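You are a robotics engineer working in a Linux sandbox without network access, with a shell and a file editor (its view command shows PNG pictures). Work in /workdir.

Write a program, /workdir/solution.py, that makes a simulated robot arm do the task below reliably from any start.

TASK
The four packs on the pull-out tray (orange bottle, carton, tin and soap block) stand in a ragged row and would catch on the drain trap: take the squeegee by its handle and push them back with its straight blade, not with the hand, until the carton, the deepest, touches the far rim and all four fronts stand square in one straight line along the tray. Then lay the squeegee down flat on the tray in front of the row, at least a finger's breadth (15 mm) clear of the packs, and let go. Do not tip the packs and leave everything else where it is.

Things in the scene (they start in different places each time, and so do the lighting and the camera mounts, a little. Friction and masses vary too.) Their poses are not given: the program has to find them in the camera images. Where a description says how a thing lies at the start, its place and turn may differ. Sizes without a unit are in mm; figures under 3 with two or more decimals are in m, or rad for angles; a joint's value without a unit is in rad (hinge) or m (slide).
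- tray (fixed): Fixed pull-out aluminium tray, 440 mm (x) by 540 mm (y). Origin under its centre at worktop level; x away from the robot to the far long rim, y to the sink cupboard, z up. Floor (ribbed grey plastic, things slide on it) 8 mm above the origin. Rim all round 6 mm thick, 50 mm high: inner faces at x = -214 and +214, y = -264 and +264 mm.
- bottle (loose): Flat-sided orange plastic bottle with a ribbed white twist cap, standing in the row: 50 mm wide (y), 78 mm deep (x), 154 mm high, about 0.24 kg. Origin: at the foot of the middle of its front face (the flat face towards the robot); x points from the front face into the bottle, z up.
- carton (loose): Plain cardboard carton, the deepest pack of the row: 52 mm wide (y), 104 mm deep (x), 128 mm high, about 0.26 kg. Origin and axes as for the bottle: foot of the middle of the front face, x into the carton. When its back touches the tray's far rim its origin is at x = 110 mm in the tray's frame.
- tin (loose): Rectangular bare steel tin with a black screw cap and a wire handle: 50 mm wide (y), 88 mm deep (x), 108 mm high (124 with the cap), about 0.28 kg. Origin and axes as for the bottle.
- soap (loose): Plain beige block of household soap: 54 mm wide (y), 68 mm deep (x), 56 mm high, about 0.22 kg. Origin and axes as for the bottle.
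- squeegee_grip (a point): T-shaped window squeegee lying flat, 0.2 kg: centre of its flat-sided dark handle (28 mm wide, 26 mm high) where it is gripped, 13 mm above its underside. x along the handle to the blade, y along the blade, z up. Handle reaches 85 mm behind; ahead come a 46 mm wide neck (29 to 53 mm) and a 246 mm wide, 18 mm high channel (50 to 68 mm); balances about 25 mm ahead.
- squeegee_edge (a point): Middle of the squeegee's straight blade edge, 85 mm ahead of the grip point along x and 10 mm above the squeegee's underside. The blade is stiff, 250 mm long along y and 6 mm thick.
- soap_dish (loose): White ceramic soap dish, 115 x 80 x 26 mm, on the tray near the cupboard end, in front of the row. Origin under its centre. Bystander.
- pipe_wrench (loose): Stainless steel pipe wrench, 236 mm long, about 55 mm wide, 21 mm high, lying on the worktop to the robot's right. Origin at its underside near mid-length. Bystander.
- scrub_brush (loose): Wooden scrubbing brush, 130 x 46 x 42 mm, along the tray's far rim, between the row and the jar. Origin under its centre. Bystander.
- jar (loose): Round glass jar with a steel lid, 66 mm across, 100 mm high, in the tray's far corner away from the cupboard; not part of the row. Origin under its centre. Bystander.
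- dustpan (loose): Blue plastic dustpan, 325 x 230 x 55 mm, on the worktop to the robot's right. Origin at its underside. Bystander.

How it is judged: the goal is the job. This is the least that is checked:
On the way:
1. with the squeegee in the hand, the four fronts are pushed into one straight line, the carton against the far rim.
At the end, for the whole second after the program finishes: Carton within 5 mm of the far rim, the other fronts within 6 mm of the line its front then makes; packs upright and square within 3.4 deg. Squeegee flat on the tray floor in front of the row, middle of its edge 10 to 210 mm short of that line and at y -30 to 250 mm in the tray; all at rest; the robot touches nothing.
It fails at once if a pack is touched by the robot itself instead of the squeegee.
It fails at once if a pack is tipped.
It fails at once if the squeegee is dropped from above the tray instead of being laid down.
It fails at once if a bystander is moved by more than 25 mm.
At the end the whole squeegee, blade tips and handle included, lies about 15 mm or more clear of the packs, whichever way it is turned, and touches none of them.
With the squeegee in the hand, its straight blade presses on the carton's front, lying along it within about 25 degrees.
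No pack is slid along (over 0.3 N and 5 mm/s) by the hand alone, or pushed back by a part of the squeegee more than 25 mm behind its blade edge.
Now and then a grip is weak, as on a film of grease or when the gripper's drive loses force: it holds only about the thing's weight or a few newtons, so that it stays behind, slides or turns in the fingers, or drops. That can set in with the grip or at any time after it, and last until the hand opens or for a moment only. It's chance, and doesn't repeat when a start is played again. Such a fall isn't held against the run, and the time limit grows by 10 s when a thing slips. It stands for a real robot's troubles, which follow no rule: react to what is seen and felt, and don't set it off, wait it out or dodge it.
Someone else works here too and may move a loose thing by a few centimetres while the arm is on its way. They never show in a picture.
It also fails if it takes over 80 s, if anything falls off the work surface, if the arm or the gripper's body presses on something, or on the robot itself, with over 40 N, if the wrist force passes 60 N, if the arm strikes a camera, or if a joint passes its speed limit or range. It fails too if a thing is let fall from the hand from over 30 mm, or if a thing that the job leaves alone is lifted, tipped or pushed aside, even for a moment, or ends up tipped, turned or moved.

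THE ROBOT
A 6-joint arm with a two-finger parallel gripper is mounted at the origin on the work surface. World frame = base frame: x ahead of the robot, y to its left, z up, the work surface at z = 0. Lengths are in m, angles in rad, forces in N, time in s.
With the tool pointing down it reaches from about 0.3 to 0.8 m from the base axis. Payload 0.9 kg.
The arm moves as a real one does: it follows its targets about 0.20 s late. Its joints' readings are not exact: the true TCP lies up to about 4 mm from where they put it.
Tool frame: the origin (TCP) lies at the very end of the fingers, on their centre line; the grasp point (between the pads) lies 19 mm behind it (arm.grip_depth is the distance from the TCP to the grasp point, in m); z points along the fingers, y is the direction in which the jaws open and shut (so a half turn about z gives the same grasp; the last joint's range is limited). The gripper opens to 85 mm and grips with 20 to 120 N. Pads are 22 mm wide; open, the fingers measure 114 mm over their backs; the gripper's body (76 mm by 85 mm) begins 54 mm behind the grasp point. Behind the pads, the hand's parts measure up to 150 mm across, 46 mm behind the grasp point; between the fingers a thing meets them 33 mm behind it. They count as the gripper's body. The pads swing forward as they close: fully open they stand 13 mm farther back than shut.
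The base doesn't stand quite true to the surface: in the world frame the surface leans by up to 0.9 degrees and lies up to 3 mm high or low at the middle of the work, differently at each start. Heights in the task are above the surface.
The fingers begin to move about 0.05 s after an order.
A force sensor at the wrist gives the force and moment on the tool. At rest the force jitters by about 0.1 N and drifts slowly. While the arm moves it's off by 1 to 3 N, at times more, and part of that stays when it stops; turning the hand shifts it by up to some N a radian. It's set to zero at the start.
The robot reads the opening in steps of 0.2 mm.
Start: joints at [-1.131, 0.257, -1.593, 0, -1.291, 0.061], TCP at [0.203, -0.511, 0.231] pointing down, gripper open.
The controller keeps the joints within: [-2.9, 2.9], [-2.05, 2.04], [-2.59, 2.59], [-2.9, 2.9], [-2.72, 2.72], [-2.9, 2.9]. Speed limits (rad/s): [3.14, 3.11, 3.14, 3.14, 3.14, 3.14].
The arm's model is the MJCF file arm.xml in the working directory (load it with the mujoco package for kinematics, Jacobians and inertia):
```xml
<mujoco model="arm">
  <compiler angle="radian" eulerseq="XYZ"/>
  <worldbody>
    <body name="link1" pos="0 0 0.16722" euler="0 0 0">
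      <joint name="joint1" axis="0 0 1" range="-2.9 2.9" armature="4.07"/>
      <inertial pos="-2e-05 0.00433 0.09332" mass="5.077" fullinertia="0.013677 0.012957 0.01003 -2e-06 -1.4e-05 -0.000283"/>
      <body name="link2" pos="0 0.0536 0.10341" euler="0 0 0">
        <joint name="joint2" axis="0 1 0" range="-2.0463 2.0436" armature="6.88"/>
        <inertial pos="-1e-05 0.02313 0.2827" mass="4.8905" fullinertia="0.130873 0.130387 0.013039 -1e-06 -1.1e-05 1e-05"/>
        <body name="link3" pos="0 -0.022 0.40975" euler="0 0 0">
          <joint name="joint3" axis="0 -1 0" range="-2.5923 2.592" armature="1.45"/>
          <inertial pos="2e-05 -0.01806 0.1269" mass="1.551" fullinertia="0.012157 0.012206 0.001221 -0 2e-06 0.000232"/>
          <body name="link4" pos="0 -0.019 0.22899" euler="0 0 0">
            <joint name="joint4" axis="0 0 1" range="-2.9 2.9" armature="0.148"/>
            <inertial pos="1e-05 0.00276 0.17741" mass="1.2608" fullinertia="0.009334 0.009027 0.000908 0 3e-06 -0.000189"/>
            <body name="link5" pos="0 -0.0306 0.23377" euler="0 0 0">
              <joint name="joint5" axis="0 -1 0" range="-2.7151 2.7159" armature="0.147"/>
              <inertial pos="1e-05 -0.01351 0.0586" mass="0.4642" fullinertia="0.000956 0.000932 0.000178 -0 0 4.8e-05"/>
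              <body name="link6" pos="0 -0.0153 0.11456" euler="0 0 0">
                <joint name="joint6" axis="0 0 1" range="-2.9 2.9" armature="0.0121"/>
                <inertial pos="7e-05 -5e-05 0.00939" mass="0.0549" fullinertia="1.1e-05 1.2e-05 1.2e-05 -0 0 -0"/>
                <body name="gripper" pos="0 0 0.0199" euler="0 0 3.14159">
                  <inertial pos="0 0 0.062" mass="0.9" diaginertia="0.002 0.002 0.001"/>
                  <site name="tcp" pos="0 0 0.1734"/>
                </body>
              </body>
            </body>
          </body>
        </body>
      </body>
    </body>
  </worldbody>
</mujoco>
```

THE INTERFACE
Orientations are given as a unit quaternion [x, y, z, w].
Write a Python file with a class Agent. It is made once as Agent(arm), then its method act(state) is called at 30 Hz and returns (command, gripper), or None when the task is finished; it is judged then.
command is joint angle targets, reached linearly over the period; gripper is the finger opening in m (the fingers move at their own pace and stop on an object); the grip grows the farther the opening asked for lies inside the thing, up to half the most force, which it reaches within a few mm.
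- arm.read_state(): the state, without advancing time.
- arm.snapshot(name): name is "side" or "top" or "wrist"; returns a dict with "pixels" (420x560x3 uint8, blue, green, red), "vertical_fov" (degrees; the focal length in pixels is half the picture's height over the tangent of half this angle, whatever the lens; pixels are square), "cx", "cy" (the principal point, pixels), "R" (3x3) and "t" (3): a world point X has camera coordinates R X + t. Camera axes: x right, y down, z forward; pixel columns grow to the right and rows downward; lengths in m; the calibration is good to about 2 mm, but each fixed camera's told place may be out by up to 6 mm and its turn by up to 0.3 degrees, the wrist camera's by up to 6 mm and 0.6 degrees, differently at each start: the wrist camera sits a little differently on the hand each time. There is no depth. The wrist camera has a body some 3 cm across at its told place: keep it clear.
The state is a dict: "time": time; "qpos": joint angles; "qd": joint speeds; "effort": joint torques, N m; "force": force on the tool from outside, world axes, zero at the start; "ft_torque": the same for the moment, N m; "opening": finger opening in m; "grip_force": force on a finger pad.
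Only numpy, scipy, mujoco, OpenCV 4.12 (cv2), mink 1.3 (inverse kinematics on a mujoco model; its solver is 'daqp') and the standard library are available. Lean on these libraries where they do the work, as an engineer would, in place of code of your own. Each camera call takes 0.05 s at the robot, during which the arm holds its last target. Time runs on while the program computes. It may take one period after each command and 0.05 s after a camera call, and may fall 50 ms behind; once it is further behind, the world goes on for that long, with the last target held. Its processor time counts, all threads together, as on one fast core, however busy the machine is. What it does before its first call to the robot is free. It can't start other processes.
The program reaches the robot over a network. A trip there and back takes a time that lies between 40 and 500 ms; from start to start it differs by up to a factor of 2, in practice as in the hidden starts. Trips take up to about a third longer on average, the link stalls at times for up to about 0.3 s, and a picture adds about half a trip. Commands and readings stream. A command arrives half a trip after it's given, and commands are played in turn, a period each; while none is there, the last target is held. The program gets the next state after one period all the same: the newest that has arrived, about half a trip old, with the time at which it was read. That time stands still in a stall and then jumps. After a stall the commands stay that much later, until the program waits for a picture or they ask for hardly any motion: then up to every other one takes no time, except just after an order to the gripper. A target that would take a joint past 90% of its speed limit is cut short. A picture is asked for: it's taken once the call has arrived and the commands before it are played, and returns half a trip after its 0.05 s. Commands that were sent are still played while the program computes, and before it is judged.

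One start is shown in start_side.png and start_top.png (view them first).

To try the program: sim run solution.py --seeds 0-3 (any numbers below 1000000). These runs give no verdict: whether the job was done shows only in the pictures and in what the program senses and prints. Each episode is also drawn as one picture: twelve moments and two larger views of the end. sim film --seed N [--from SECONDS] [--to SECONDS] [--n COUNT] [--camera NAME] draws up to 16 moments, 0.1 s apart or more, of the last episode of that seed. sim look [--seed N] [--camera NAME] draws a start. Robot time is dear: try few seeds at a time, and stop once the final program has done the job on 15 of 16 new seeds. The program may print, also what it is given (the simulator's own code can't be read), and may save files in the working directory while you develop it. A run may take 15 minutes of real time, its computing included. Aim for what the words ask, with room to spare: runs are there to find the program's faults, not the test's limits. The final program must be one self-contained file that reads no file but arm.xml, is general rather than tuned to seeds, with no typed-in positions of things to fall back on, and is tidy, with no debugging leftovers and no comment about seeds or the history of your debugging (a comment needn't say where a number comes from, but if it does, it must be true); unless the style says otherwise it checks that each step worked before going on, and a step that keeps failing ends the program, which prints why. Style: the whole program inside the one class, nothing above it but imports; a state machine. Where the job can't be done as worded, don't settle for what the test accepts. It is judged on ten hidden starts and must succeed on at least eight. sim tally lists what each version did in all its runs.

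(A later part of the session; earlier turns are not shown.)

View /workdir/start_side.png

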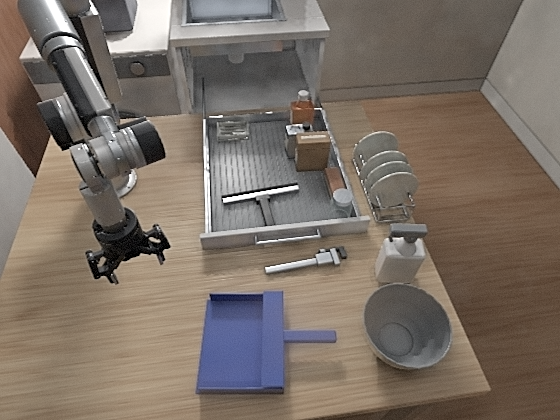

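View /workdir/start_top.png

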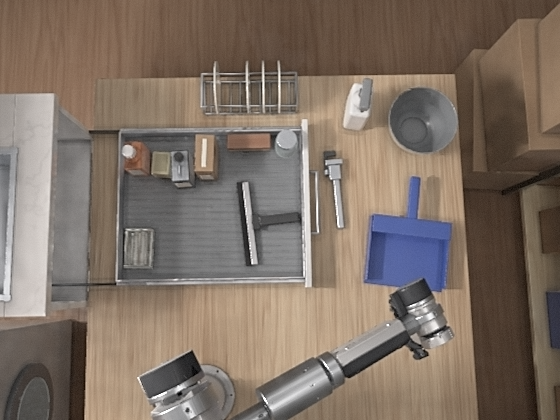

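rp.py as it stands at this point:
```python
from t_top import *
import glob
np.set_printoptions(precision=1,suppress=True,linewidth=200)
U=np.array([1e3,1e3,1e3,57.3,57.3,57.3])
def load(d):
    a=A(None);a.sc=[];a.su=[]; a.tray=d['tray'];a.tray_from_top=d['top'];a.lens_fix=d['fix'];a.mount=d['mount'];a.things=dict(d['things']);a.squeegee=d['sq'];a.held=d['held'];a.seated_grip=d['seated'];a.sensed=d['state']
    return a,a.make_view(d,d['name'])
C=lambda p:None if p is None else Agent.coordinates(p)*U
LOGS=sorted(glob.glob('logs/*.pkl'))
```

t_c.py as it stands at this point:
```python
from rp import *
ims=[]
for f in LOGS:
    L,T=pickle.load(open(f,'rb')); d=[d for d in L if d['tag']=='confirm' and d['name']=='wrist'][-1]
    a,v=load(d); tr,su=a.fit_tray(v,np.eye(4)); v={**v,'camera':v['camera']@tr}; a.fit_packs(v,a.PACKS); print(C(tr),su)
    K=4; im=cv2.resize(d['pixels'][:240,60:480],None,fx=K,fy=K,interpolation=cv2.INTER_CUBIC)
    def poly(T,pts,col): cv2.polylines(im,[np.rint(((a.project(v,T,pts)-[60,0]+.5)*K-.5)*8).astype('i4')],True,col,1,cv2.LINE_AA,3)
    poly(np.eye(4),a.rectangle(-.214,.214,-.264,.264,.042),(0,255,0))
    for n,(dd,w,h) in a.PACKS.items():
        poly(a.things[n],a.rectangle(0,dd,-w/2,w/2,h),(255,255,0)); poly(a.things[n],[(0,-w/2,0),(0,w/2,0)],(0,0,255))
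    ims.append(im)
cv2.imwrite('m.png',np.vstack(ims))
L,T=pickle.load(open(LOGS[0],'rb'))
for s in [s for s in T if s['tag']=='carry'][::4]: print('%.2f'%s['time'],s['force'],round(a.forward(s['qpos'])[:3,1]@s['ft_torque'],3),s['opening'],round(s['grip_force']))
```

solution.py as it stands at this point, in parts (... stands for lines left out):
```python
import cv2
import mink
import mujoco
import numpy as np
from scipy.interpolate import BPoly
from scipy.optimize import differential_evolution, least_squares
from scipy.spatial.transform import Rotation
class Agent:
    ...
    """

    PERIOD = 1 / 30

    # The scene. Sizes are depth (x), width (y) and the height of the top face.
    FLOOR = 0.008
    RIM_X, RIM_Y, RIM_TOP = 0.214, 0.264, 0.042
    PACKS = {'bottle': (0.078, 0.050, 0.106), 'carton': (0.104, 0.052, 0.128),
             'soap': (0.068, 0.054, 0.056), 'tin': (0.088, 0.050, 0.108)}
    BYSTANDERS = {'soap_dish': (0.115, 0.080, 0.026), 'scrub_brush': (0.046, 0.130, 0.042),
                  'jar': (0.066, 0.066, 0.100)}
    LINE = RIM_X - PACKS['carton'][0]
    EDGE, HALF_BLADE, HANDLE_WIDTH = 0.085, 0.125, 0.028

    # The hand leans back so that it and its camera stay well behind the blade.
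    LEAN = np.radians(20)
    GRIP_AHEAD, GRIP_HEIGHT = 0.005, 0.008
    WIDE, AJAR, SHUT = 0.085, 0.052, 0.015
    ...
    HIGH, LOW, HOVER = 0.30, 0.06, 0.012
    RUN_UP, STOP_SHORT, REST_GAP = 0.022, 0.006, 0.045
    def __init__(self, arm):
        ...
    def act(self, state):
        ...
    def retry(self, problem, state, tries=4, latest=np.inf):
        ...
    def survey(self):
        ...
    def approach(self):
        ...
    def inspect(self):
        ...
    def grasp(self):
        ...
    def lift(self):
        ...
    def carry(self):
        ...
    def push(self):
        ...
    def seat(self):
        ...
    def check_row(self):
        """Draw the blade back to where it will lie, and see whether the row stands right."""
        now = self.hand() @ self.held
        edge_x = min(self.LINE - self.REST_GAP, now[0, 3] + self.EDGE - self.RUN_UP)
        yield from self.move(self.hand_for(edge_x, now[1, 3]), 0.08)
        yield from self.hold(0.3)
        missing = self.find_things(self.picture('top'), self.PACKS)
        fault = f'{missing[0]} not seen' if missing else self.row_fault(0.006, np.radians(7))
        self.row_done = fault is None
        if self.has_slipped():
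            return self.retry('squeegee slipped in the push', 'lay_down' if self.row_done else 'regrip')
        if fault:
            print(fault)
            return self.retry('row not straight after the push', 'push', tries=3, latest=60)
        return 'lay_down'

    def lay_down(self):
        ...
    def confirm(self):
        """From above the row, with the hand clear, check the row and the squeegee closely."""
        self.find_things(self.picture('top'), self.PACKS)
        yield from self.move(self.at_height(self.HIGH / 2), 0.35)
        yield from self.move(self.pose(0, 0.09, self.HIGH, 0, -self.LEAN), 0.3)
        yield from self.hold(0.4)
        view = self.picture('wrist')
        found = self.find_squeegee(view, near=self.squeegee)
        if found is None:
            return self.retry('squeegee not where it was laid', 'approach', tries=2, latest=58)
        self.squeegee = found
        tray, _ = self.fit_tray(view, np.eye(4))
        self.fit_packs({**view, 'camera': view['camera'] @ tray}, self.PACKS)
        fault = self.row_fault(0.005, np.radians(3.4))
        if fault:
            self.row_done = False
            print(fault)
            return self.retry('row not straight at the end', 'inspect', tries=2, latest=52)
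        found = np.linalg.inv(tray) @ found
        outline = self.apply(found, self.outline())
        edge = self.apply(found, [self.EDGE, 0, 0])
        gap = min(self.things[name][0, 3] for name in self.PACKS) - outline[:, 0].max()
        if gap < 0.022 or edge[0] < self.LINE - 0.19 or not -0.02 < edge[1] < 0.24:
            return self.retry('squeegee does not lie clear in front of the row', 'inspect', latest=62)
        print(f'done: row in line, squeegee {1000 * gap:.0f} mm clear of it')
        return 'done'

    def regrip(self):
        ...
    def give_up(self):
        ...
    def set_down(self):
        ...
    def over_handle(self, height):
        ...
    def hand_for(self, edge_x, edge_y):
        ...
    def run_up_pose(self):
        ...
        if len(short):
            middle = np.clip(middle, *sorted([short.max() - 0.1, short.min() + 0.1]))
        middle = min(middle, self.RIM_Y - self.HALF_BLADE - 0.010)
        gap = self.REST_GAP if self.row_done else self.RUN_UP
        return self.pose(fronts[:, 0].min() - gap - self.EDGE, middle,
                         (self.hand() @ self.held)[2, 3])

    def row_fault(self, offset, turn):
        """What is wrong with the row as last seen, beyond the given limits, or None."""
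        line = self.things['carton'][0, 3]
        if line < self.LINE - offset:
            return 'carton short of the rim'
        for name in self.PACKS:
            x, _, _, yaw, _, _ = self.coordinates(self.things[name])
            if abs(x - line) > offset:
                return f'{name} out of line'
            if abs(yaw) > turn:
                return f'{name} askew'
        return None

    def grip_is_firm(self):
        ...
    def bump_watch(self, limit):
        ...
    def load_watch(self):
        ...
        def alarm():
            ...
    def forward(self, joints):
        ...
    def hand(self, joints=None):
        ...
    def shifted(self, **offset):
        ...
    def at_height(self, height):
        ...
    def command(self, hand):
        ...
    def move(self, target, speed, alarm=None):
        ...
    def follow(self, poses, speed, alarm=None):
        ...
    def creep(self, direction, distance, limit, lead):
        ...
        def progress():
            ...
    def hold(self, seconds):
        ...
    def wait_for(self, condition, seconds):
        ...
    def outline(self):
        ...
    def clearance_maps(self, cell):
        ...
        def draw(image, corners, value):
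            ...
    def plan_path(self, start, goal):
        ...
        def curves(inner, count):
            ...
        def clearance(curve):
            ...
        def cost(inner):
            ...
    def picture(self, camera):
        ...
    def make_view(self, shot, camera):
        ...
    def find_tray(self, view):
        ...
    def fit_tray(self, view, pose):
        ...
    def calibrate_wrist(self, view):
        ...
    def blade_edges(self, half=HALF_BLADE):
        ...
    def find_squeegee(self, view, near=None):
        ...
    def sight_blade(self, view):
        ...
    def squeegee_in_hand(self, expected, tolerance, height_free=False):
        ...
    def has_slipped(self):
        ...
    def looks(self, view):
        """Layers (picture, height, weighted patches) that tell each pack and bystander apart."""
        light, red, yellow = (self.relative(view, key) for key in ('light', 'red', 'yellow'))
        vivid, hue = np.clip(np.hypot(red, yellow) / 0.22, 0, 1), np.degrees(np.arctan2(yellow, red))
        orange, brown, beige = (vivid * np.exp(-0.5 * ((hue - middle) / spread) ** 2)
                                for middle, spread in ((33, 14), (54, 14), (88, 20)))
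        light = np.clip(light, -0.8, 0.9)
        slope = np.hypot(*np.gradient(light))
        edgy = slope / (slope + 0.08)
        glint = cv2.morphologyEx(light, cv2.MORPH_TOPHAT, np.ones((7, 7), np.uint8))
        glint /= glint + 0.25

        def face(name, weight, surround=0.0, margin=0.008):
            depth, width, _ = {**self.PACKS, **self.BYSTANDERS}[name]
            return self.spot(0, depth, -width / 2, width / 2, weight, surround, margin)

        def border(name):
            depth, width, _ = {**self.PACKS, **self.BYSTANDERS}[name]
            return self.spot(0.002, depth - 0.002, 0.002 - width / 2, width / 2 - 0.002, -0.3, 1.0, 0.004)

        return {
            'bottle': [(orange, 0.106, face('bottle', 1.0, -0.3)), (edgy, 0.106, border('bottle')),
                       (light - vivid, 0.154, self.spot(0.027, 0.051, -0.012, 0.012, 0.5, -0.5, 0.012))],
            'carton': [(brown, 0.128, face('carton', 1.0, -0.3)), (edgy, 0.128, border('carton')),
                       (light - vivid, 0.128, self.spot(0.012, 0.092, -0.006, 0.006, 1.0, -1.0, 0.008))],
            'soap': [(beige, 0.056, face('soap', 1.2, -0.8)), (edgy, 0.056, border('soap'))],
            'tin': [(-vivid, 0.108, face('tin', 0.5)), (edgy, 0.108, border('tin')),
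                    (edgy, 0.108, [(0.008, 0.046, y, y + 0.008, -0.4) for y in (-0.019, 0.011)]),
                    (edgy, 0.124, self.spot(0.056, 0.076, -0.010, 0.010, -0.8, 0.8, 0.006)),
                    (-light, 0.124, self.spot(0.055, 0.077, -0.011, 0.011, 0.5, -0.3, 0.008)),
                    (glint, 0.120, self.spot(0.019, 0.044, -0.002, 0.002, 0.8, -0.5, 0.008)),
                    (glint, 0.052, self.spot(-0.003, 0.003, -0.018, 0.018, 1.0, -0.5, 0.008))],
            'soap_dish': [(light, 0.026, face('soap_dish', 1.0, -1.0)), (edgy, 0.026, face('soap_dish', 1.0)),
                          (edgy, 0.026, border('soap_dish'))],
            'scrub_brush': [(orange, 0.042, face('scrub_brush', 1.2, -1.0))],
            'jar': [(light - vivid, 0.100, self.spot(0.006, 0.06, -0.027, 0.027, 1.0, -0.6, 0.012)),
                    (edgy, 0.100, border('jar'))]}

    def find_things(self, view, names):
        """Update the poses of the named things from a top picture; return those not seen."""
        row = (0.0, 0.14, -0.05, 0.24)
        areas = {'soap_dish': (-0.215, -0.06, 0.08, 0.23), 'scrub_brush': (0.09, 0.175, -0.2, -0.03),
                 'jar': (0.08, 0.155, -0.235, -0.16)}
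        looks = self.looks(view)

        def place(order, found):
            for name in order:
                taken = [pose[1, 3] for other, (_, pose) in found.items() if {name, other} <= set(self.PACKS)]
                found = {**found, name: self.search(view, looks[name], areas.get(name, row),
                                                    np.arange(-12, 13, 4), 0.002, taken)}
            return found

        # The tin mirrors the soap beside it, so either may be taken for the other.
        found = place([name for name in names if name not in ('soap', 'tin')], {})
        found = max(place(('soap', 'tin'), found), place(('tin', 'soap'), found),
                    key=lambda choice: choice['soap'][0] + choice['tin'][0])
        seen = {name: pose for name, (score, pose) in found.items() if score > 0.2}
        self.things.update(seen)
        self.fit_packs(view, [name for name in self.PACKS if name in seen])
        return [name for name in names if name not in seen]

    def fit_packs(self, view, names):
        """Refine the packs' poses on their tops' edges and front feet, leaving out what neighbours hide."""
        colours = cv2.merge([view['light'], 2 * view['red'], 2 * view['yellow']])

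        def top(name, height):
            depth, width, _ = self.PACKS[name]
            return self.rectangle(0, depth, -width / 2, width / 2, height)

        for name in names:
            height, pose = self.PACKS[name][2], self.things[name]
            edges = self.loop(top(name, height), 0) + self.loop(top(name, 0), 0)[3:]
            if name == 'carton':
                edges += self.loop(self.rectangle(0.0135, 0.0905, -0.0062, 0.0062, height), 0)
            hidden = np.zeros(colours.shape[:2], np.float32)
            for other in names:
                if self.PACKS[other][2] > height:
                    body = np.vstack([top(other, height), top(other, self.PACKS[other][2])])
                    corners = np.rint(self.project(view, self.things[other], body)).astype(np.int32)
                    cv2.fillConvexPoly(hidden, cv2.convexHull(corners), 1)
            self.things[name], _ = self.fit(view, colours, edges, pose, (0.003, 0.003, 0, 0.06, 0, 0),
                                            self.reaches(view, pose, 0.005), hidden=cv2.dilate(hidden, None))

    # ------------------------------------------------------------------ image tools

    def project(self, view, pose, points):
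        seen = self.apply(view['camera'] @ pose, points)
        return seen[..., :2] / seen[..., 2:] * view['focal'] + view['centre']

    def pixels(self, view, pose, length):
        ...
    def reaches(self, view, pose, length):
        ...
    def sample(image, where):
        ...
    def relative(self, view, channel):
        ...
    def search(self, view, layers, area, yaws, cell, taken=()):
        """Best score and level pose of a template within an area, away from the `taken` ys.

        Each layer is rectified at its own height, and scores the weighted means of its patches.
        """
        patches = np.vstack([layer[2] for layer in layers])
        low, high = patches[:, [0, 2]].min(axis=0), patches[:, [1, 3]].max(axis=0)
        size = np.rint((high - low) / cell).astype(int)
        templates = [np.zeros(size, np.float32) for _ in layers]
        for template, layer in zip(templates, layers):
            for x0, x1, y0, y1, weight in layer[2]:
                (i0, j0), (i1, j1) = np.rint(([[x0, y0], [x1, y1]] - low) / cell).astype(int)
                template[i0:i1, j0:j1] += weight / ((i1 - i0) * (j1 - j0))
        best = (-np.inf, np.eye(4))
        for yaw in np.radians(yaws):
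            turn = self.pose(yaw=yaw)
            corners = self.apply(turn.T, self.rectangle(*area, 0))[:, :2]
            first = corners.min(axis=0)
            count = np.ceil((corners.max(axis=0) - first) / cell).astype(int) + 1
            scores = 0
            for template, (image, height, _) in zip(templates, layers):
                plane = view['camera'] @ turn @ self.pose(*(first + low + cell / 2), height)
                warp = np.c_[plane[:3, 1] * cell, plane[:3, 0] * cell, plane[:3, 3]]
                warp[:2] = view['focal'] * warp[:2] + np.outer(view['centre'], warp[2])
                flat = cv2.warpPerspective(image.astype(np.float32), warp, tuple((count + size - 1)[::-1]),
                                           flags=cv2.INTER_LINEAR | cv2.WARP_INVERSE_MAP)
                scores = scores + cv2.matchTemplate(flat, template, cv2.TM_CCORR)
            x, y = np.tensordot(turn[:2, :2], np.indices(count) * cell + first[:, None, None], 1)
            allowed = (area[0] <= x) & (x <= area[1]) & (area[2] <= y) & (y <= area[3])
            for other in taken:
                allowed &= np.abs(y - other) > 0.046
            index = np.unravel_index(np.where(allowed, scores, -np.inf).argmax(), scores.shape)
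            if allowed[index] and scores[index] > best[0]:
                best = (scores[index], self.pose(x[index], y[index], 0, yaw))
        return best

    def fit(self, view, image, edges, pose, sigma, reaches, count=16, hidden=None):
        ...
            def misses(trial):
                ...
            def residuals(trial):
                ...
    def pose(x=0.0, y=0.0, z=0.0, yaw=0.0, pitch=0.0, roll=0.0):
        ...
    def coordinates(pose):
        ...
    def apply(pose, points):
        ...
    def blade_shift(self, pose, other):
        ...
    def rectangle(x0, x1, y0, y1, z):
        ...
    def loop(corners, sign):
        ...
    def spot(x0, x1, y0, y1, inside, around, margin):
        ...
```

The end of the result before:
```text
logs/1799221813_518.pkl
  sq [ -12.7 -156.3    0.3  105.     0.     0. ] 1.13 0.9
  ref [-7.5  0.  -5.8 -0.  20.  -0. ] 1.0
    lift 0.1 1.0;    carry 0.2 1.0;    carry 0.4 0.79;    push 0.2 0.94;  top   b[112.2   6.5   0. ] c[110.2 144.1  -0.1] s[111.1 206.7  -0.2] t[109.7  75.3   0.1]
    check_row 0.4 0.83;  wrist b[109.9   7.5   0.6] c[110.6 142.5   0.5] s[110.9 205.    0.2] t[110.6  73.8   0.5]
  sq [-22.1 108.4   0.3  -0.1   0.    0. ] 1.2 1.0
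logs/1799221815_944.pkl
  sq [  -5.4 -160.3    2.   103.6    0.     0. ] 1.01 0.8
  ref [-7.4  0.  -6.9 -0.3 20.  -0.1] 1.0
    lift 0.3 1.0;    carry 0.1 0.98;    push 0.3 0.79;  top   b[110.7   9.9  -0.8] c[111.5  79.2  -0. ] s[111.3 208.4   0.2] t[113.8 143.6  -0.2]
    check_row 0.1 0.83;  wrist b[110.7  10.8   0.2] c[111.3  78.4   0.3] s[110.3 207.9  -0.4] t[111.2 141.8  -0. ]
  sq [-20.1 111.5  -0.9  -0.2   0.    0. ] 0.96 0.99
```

```bash
cd /workdir; sed -i 's/(0.078, 0.050, 0.106)/(0.078, 0.050, 0.107)/; s/(orange, 0.106,/(orange, 0.107,/; s/(edgy, 0.106,/(edgy, 0.107,/' solution.py; cat solution.py tail.py > dev.py; sim run dev.py --seeds 4; sim run dev.py --seeds 15-17
```

```text
seed 4: ran (56.88 s, 2.41 s of it while the program computed)
  peaks (forces smoothed over 0.04 s; joint_speed as a share of its limit): {'wrist_N': 27.4, 'joint_speed': 0.54}
  printed:
      sq survey [ -27.9 -163.5    0.5  107.7] 1.0
      cal [ 0.9 -1.4  3.7 -0.1  0.   0. ] [467.7   7.7   2.9  -0.3] [467.7   7.8   6.9   0.1] [0.99, 0.57, 0.67]
      sq approach [ -27.1 -160.1    1.   107.6] 1.0
      sq inspect [ -28.2 -160.8    1.9  107.2] 1.0
      hand grasp 1.7 1.0 0.0266 58
      blade True [-7.9  0.  -5.7  0.3] 1.0
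      creep True [ 25.8 108.9  13.9  -0. ] 22.7
      row None b[108.4 206.9   1.4] c[110.5  76.1   0.3] s[110.2 138.6   2.1] t[110.    8.6  -0.2]
      creep True [-20.  108.9   1.3   0. ] 28.7
      sq confirm [-20.7 111.   -2.2  -0.2] 1.0
      row bottle out of line b[108.7 207.7   0.3] c[114.2  77.    0.1] s[110.6 139.1   0.9] t[111.   10.1   0.1]
    bottle out of line
    32.5 s: row not straight at the end; going to inspect
      sq inspect [-19.4 108.8  -1.1  -0.1] 1.0
      hand grasp 2.3 1.0 0.0268 60
      hand carry 0.1 0.75 0.0266 59
      blade True [-7.7 -0.4 -5.7  0.2] 1.0
      creep True [ 25.9 107.7  10.9   0. ] 44.6
      row None b[108.5 206.8   1. ] c[110.5  76.2   0.3] s[110.1 138.6   2.1] t[109.9   8.5  -0.1]
      hand check_row 0.2 0.73 0.0266 59
      creep True [-20.  107.7  -1.1   0. ] 50.6
      sq confirm [-19.6 110.2  -1.4  -0. ] 1.0
      row bottle out of line b[108.7 207.9   0.4] c[114.1  76.8   0.2] s[110.7 139.1   0.8] t[110.9  10.1   0.1]
    bottle out of line
    giving up: row not straight at the end (2 times)
    approach@0.0 inspect@3.8 grasp@5.9 lift@8.4 carry@9.7 push@15.5 seat@19.8 check_row@22.7 lay_down@23.9 confirm@29.8 inspect@32.1 grasp@34.2 lift@36.7 carry@38.0 push@39.6 seat@41.8 check_row@44.6 lay_down@45.9 confirm@51.9 give_up@54.4 done@55.3
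    logs/1799222128_773.pkl
seed 4 drawn, picture: /workdir/pics/film_7_4.png
1 run
seed 15: ran (49.87 s, 1.89 s of it while the program computed)
  peaks (forces smoothed over 0.04 s; joint_speed as a share of its limit): {'wrist_N': 16.59, 'joint_speed': 0.5}
  printed:
      sq survey [  -5.4 -159.4   -0.2   93.6] 1.0
      cal [-4.6  1.  -3.9  0.  -0.  -0. ] [512.5 -66.    6.4   0. ] [512.2 -71.    2.1  -0. ] [0.86, 0.79, 0.87]
      sq approach [  -5.2 -156.5   -0.1   93.5] 1.0
      sq inspect [  -4.3 -155.     0.7   93.5] 0.84
      hand grasp 1.7 0.9 0.0266 59
      hand lift 4.5 0.4 0.0264 60
    10.9 s: squeegee did not come up with the hand; going to regrip
      creep True [  -4.3 -155.     6.9   93.5] 13.3
      sq regrip [  -3.3 -155.8    0.7   93.6] 0.84
      sq inspect [  -3.3 -155.8    0.6   93.6] 0.83
      hand grasp 1.2 0.94 0.0278 12
    18.9 s: no firm grip on the handle; going to regrip
      sq regrip [  -3.1 -155.7    0.7   93.5] 0.8
      sq inspect [  -2.7 -156.     0.6   93.8] 0.86
      hand grasp 1.4 0.92 0.0266 59
      blade True [-5.8 -2.8 -6.4  0.4] 1.0
      creep True [ 26.1 110.8  12.6  -0. ] 38.9
      row None b[111.1 144.2  -0.2] c[113.1  77.8  -0.5] s[110.2   8.2   0.4] t[112.2 211.2   0.2]
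      creep True [-20.  110.8   3.9   0. ] 44.2
      sq confirm [-23.6 116.8   1.5  -0.1] 1.0
      row None b[110.6 141.9   0.4] c[112.6  75.8  -0. ] s[110.6   9.3   0.8] t[113.8 210.9   0. ]
    done: row in line, squeegee 44 mm clear of it
    approach@0.0 inspect@4.0 grasp@6.2 lift@8.9 regrip@10.4 inspect@14.6 grasp@15.8 regrip@18.5 inspect@20.3 grasp@21.4 lift@24.1 carry@25.5 push@31.2 seat@35.8 check_row@38.9 lay_down@40.1 confirm@45.4 done@47.7
    logs/1799222229_600.pkl
seed 16: ran (60.98 s, 2.73 s of it while the program computed)
  peaks (forces smoothed over 0.04 s; joint_speed as a share of its limit): {'wrist_N': 20.17, 'joint_speed': 0.55}
  printed:
      sq survey [ -58.5 -165.5    1.8   87. ] 1.0
      cal [-0.   4.9 -2.8  0.1 -0.  -0. ] [545.7   2.5   2.5  -0. ] [547.7   8.4   5.4  -0.2] [0.94, 0.76, 0.85]
      sq approach [ -58.1 -162.3    0.7   87.3] 1.0
      sq inspect [ -59.3 -162.5    1.8   87. ] 1.0
      hand grasp 2.3 1.0 0.0266 58
      blade True [-3.6  0.5 -7.2 -0. ] 1.0
      creep True [ 26.5 112.8  13.8   0. ] 23.4
      row None b[111.2  14.6  -0.4] c[110.4  79.5  -0.6] s[110.5 168.5   4.3] t[110.7 214.9  -5.6]
      creep True [-20.  112.8  -0.4   0. ] 30.5
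      sq confirm [-24.4 112.7  -2.5   0.3] 1.0
      row soap askew b[111.1  14.1   0.4] c[112.1  79.2  -0.1] s[110.4 168.6   4.1] t[111.3 213.5  -3.8]
    soap askew
    34.8 s: row not straight at the end; going to inspect
      sq inspect [-23.5 111.3  -1.2   0.3] 1.0
      hand grasp 2.8 1.0 0.0266 60
      blade True [-2.8  0.3 -7.5  0.1] 0.83
      creep True [ 27.1 114.6  10.8   0. ] 48.4
      row None b[111.1  14.7  -0.5] c[110.6  79.5  -0.6] s[110.3 168.5   4.6] t[111.9 214.1  -5.1]
      creep True [-20.  114.6  -1.1   0. ] 54.7
      sq confirm [-24.8 115.1  -2.6   0. ] 1.0
      row soap askew b[110.7  14.2   0.1] c[110.6  79.3  -0.2] s[110.4 168.5   4.5] t[112.7 213.3  -5.2]
    soap askew
    giving up: row not straight at the end (2 times)
    approach@0.0 inspect@3.8 grasp@6.1 lift@8.8 carry@10.3 push@16.1 seat@20.4 check_row@23.4 lay_down@24.8 confirm@31.8 inspect@34.3 grasp@36.7 lift@39.5 carry@40.9 push@42.8 seat@45.0 check_row@48.4 lay_down@49.7 confirm@55.9 give_up@58.3 done@59.4
    logs/1799222244_251.pkl
seed 17: ran (31.87 s, 2.31 s of it while the program computed)
  peaks (forces smoothed over 0.04 s; joint_speed as a share of its limit): {'wrist_N': 17.39, 'joint_speed': 0.53}
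  printed:
      sq survey [ -23.4 -169.8   -1.1  105.4] 1.0
      cal [ 0.3 -1.5 -5.2  0.3 -0.1 -0. ] [469.9 -42.5   7.9   0. ] [477.1 -46.7   5.7   0.2] [0.92, 0.71, 0.88]
      sq approach [ -23.5 -167.1   -0.7  105.1] 1.0
      sq inspect [ -24.5 -168.8    1.2  105. ] 0.75
      blade True [-4.9  1.5 -6.7  0.6] 1.0
      creep True [ 26.1 107.5  13.2  -0. ] 21.8
      row None b[111.8 206.   -1.2] c[108.9   9.6   0.2] s[110.5  77.6  -0.6] t[112.3 145.2  -3.4]
      creep True [-20.  107.5   4.9   0. ] 26.5
      sq confirm [-22.1 107.4   1.6  -0.3] 0.92
      row None b[110.9 204.5  -0.9] c[109.   9.   0.] s[110.4  77.2  -0.1] t[113.1 144.2  -1.7]
    done: row in line, squeegee 43 mm clear of it
    approach@0.0 inspect@3.8 grasp@5.9 lift@8.4 carry@9.6 push@15.4 seat@19.0 check_row@21.8 lay_down@23.0 confirm@27.5 done@29.8
    logs/1799222198_245.pkl
seed 15 drawn, picture: /workdir/pics/film_10_15.png
seed 16 drawn, picture: /workdir/pics/film_10_16.png
seed 17 drawn, picture: /workdir/pics/film_10_17.png
3 run
```

```bash
cd /workdir; cat > t_c.py <<'E'
from rp import *
ims=[]
for k in sys.argv[1:]:
    f=[f for f in LOGS if k in f][0]
    L,T=pickle.load(open(f,'rb')); row=[]
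    for d in ([d for d in L if d['tag']=='confirm' and d['name']=='wrist'][0],[d for d in L if d['tag']=='check_row' and d['name']=='top'][0]):
        a,v=load(d)
        if d['name']=='wrist':
            a.find_things(load([e for e in L if e['tag']=='confirm' and e['name']=='top'][0])[1],a.PACKS)
            tr,su=a.fit_tray(v,np.eye(4)); v={**v,'camera':v['camera']@tr}; a.fit_packs(v,a.PACKS); K=3; o=np.array([70,0]); sz=(370,200)
        else: a.find_things(v,a.PACKS); K=6; o=(a.project(v,np.eye(4),[.15,.11,.05])-[60,50]).astype(int); sz=(120,100)
        print(k,[n[0]+str(C(a.things[n])[[0,1,3]]) for n in a.PACKS])
        im=cv2.resize(d['pixels'][o[1]:o[1]+sz[1],o[0]:o[0]+sz[0]],None,fx=K,fy=K,interpolation=cv2.INTER_CUBIC)
        def poly(T,pts,col): cv2.polylines(im,[np.rint(((a.project(v,T,pts)-o+.5)*K-.5)*8).astype('i4')],True,col,1,cv2.LINE_AA,3)
        poly(np.eye(4),a.rectangle(-.214,.214,-.264,.264,.042),(0,255,0))
        for n,(dd,w,h) in a.PACKS.items():
            poly(a.things[n],a.rectangle(0,dd,-w/2,w/2,h),(255,255,0)); poly(a.things[n],[(0,-w/2,0),(0,w/2,0)],(0,0,255))
        row.append(im)
    ims.append(np.hstack(row))
cv2.imwrite('m.png',np.vstack(ims))
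E
python3 t_c.py _773 _251 _245
```

View /workdir/m.png

```text
_773 ['b[108.7 207.7   0.3]', 'c[114.2  77.    0.1]', 's[110.6 139.1   0.9]', 't[111.   10.1   0.1]']
_773 ['b[108.4 206.9   1.4]', 'c[110.5  76.1   0.3]', 's[110.2 138.6   2.1]', 't[110.    8.6  -0.2]']
_251 ['b[111.1  14.1   0.4]', 'c[112.1  79.2  -0.1]', 's[110.4 168.6   4.1]', 't[111.3 213.5  -3.8]']
_251 ['b[111.2  14.6  -0.4]', 'c[110.4  79.5  -0.6]', 's[110.5 168.5   4.3]', 't[110.7 214.9  -5.6]']
_245 ['b[110.9 204.5  -0.9]', 'c[109.   9.   0.]', 's[110.4  77.2  -0.1]', 't[113.1 144.2  -1.7]']
_245 ['b[111.8 206.   -1.2]', 'c[108.9   9.6   0.2]', 's[110.5  77.6  -0.6]', 't[112.3 145.2  -3.4]']
```

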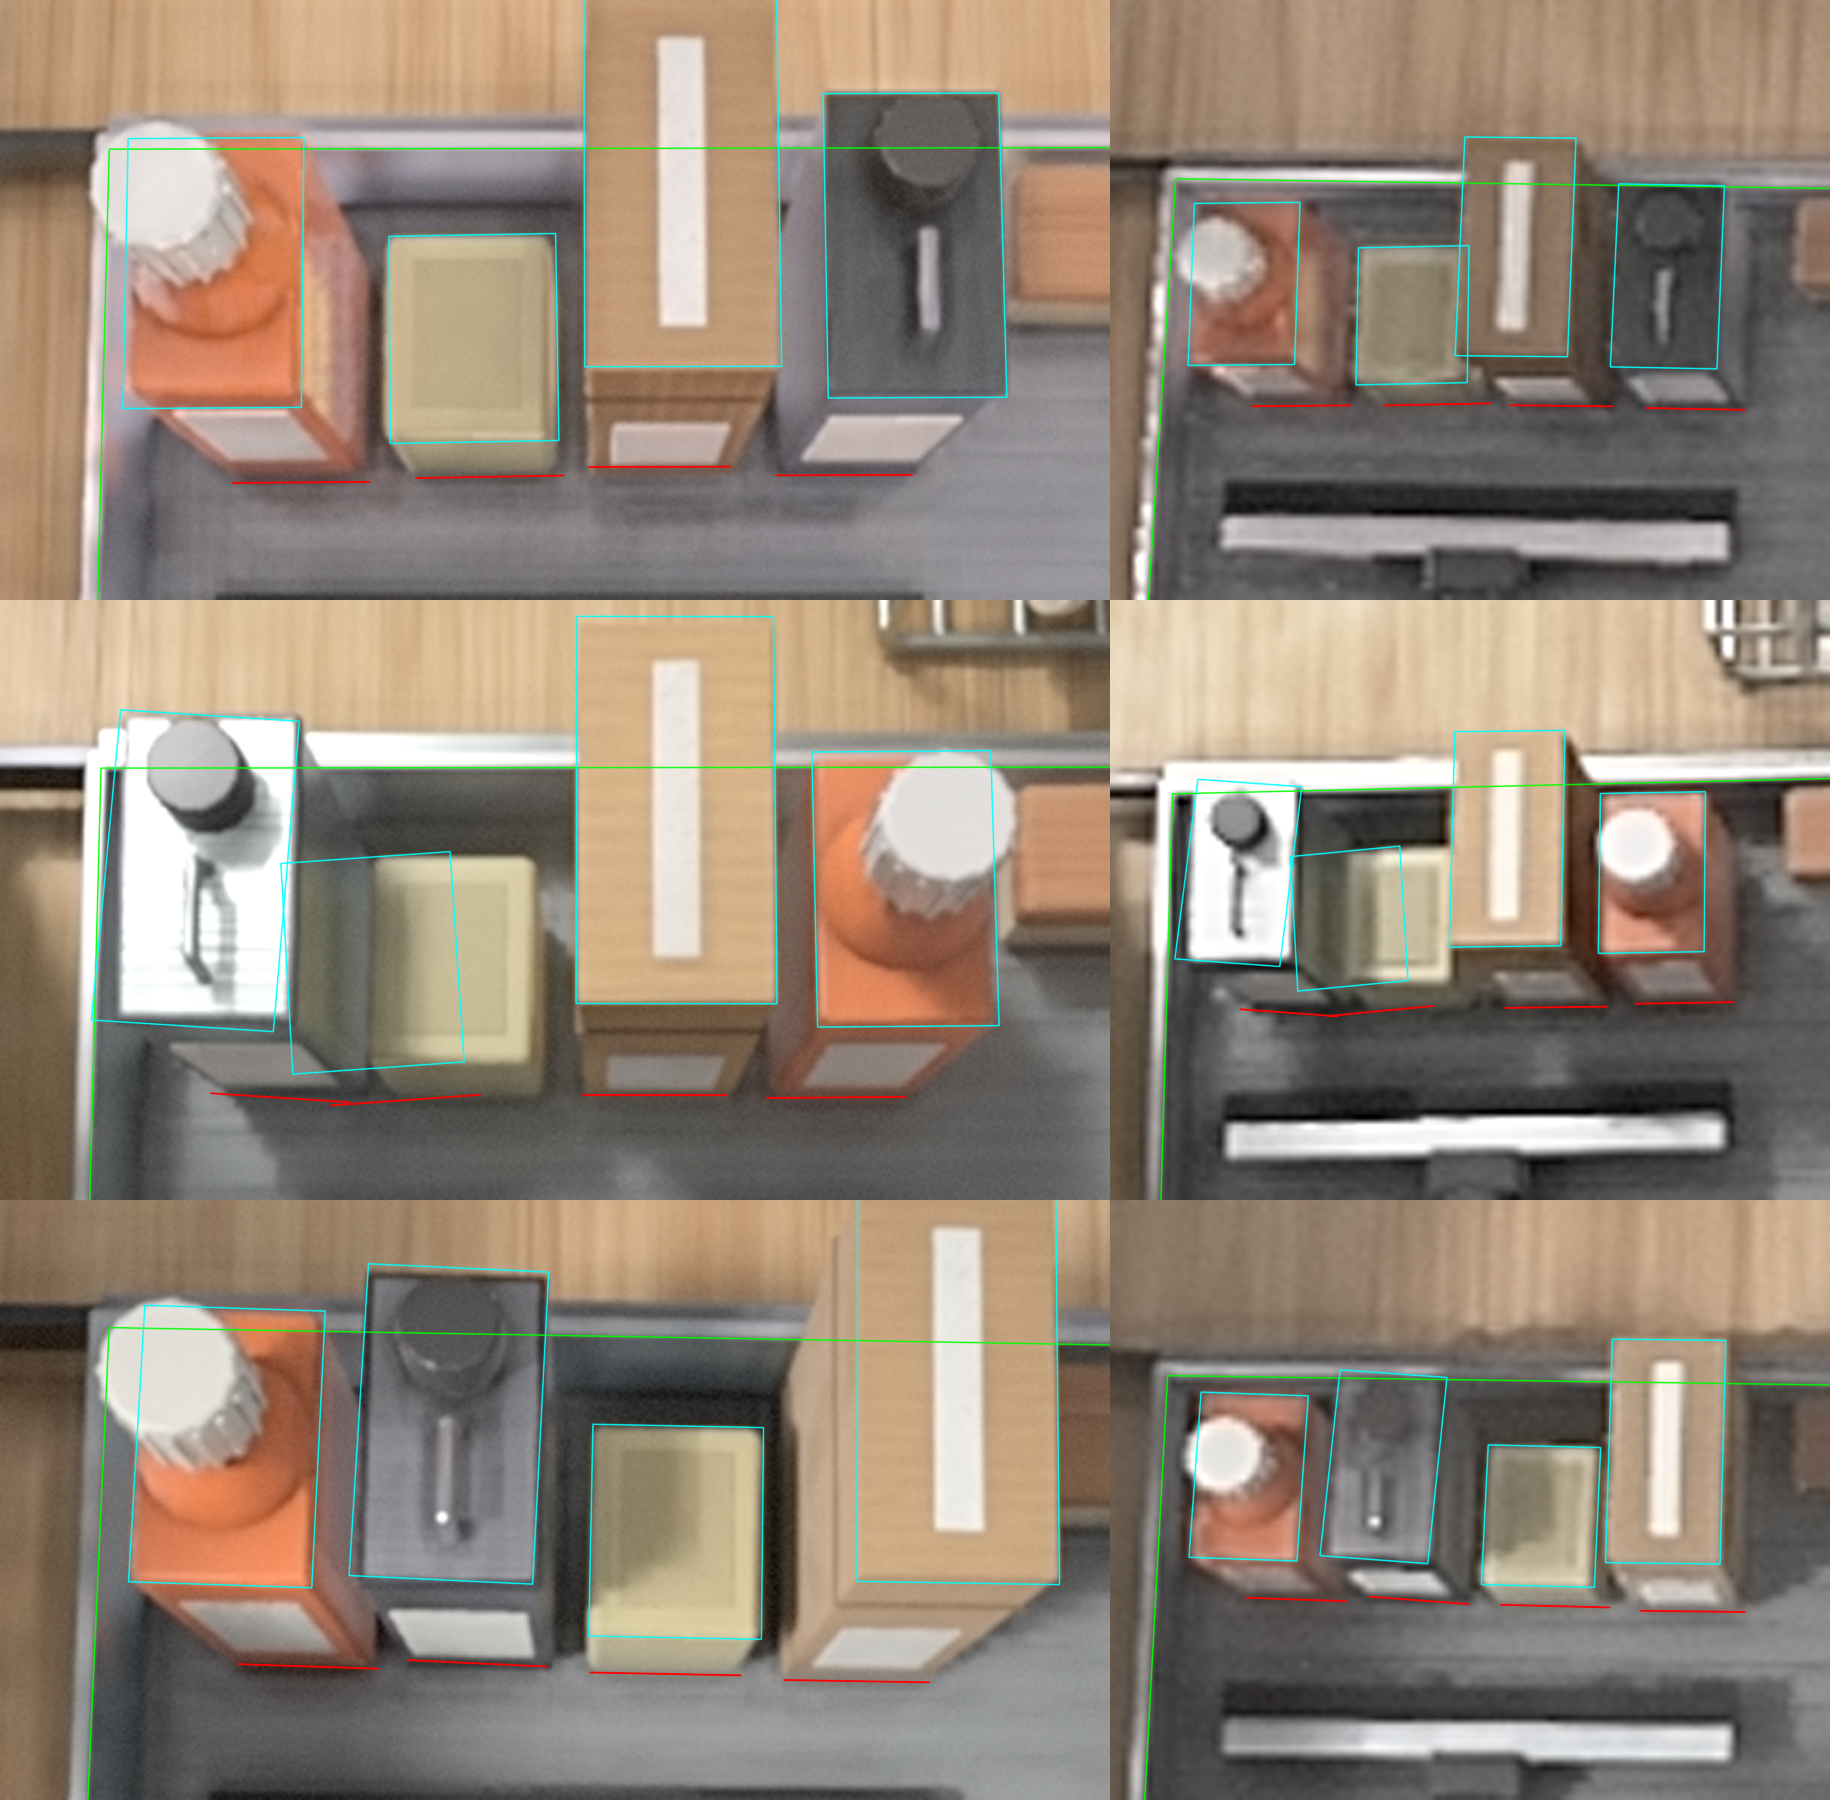

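```bash
cd /workdir; cat > t_l.py <<'E'
from rp import *
ims=[]
for f in LOGS:
    L,T=pickle.load(open(f,'rb')); d=[d for d in L if d['tag']=='confirm' and d['name']=='wrist'][0]
    a,v=load(d); tr,su=a.fit_tray(v,np.eye(4)); v={**v,'camera':v['camera']@tr}
    Z,Y=np.meshgrid(np.arange(.135,-.02,-.0006),np.arange(.25,-.04,-.0004),indexing='ij')
    im=cv2.remap(d['pixels'],a.project(v,np.eye(4),np.dstack([Y*0+.11,Y,Z])).astype('f4'),None,cv2.INTER_CUBIC)
    for z in range(0,131,20): im[int((135-z)/.6),::6]=(0,255,0) if z else (0,0,255)
    ims.append(im)
cv2.imwrite('m.png',np.vstack([np.hstack(ims[i:i+2]) for i in range(0,6,2)]))
E
python3 t_l.py
```

View /workdir/m.png

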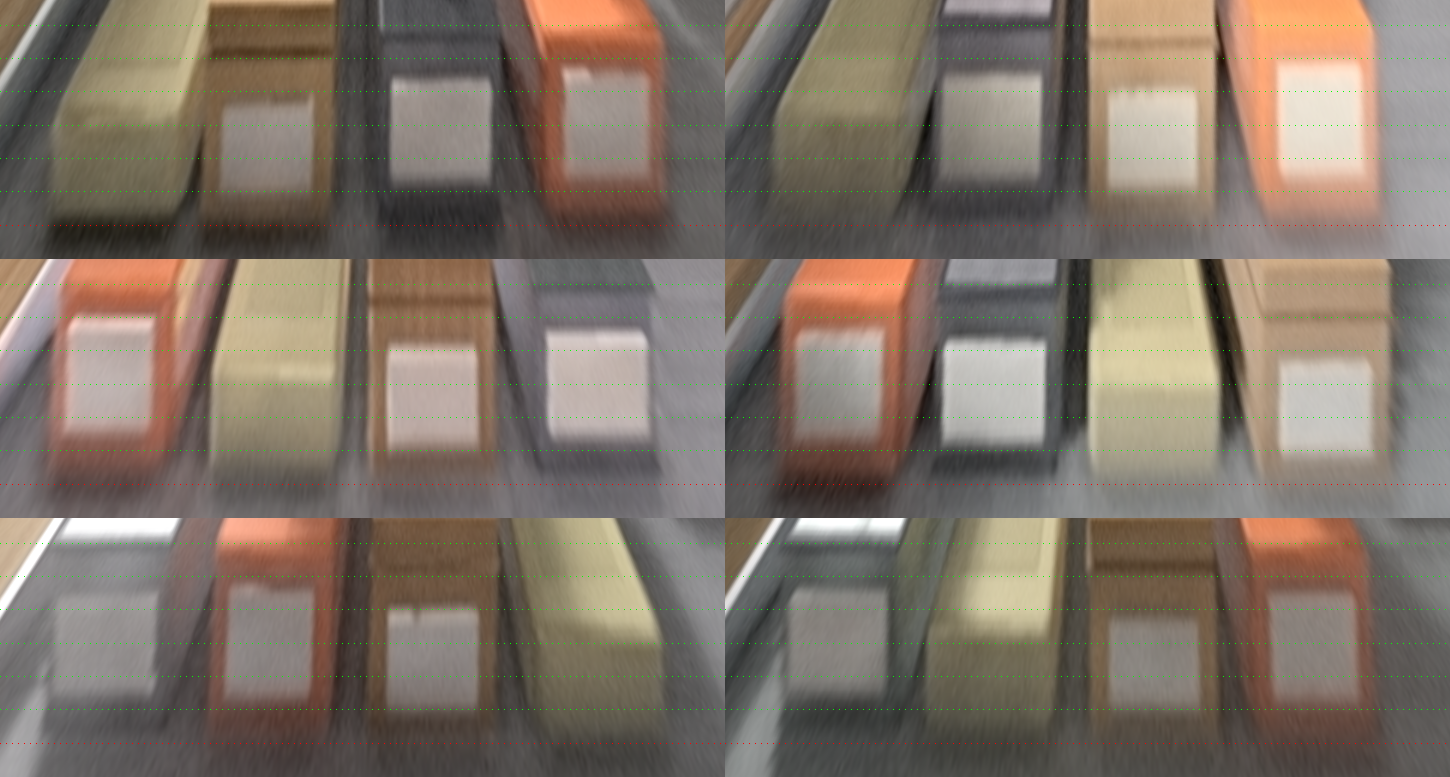

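```bash
cd /workdir; python3 - <<'E'
s=open('solution.py').read()
def R(a,b):
    global s
    assert a in s,a
    s=s.replace(a,b)
def between(a,b,new):
    global s
    i=s.index(a); j=s.index(b,i); s=s[:i]+new+s[j:]
R("""    LINE = RIM_X""","""    LABELS = {'bottle': (0.0175, 0.028, 0.095), 'carton': (0.018, 0.020, 0.079),
              'tin': (0.020, 0.027, 0.089)}    # on the fronts: half width, bottom, top
    LINE = RIM_X""")
R("self.fit_packs({**view, 'camera': view['camera'] @ tray}, self.PACKS)","self.fit_fronts({**view, 'camera': view['camera'] @ tray})")
R("self.row_fault(0.006, np.radians(7))","self.row_fault(0.006)")
R("def row_fault(self, offset, turn):","def row_fault(self, offset, turn=np.inf):")
R("self.fit_packs(view, [name","self.fit_tops(view, [name")
R("def fit_packs(self","def fit_tops(self")
R("on their tops' edges and front feet, leaving","on the edges of their tops, leaving")
R(" + self.loop(top(name, 0), 0)[3:]","")
R("    # ------------------------------------------------------------------ image tools",'''    def fit_fronts(self, view):
        """Measure the packs from close by: on their pale labels, and the soap on its own edges."""
        for name, (depth, width, height) in self.PACKS.items():
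            if name in self.LABELS:
                half, bottom, top = self.LABELS[name]
                corners = np.array([(0, -half, bottom), (0, -half, top), (0, half, top), (0, half, bottom)])
                image, edges = view['light'] - view['red'] - view['yellow'], self.loop(corners, 1)
            else:
                back = self.loop(self.rectangle(0, depth, -0.4 * width, 0.4 * width, height), 1)[1]
                foot = self.loop(self.rectangle(0, depth, -0.4 * width, 0.4 * width, 0.003), 1)[3]
                image, edges = view['light'] / 4 + view['yellow'], [back, foot]
            square = self.pose(*self.things[name][:3, 3])
            self.things[name], _ = self.fit(view, image, edges, square, (0.004, 0.004, 0, 0.08, 0, 0),
                                            self.reaches(view, square, 0.008))

    # ------------------------------------------------------------------ image tools''')
R("np.abs(y - other) > 0.046","np.abs(y - other) > 0.05")
open('solution.py','w').write(s)
E
sed -i "s/a.fit_packs(v,a.PACKS)/a.fit_fronts(v)/; s/        print(k,/        print(k,a.su[-4:],/" t_c.py; python3 t_c.py _518 _944 _600 _773 _251 _245
```

```text
_518 [1.0, 1.0, 1.0, 1.0] ['b[109.8   7.9   0.3]', 'c[108.6 142.7   0.8]', 's[111.  206.1   0.8]', 't[109.6  74.   -0.3]']
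_518 [0.94, 1.0, 1.0, 0.98] ['b[111.8   6.3  -0. ]', 'c[110.1 144.   -0. ]', 's[110.9 206.7  -0.2]', 't[109.6  75.3   0.1]']
_944 [1.0, 1.0, 1.0, 0.94] ['b[110.6  11.6   0.9]', 'c[110.5  79.    0.2]', 's[110.6 208.4   0.9]', 't[110.3 143.8   0.5]']
_944 [0.98, 0.91, 1.0, 1.0] ['b[110.    9.7  -0.9]', 'c[109.8  79.3  -0.1]', 's[111.2 208.4   0.2]', 't[112.2 142.9   0.3]']
_600 [1.0, 1.0, 1.0, 1.0] ['b[109.5 142.3  -0.5]', 'c[110.1  77.2  -1.5]', 's[110.6   8.3  -0.1]', 't[110.2 208.2   0.4]']
_600 [1.0, 0.95, 0.97, 0.77] ['b[111.1 144.2  -0.1]', 'c[110.2  77.6  -0.2]', 's[110.1   8.2   0.5]', 't[112.2 211.2   0.2]']
_773 [1.0, 1.0, 1.0, 1.0] ['b[111.6 208.    0.3]', 'c[110.9  77.6  -1.4]', 's[110.8 138.6   0.3]', 't[110.7  10.7  -0.7]']
_773 [0.88, 0.99, 1.0, 1.0] ['b[108.3 206.9   1.4]', 'c[110.4  76.1   0.4]', 's[110.2 138.5   2.2]', 't[109.9   8.5  -0.1]']
_251 [1.0, 1.0, 1.0, 1.0] ['b[109.2  15.5   0.4]', 'c[109.3  78.8   0.1]', 's[111.2 145.9  -0.1]', 't[110.7 205.8  -0.6]']
_251 [0.97, 0.98, 1.0, 0.75] ['b[111.2  14.5  -0.2]', 'c[110.4  79.5  -0.7]', 's[111.6 145.9  -0.3]', 't[111.1 214.8  -5.6]']
_245 [1.0, 1.0, 1.0, 1.0] ['b[109.6 204.2  -0.1]', 'c[109.2  10.8  -1.4]', 's[110.8  77.6   0.8]', 't[109.1 142.1   1.5]']
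_245 [0.95, 0.91, 1.0, 0.95] ['b[111.7 206.1  -1.1]', 'c[108.9   9.6   0.2]', 's[110.4  77.5  -0.4]', 't[111.6 145.3  -3. ]']
```

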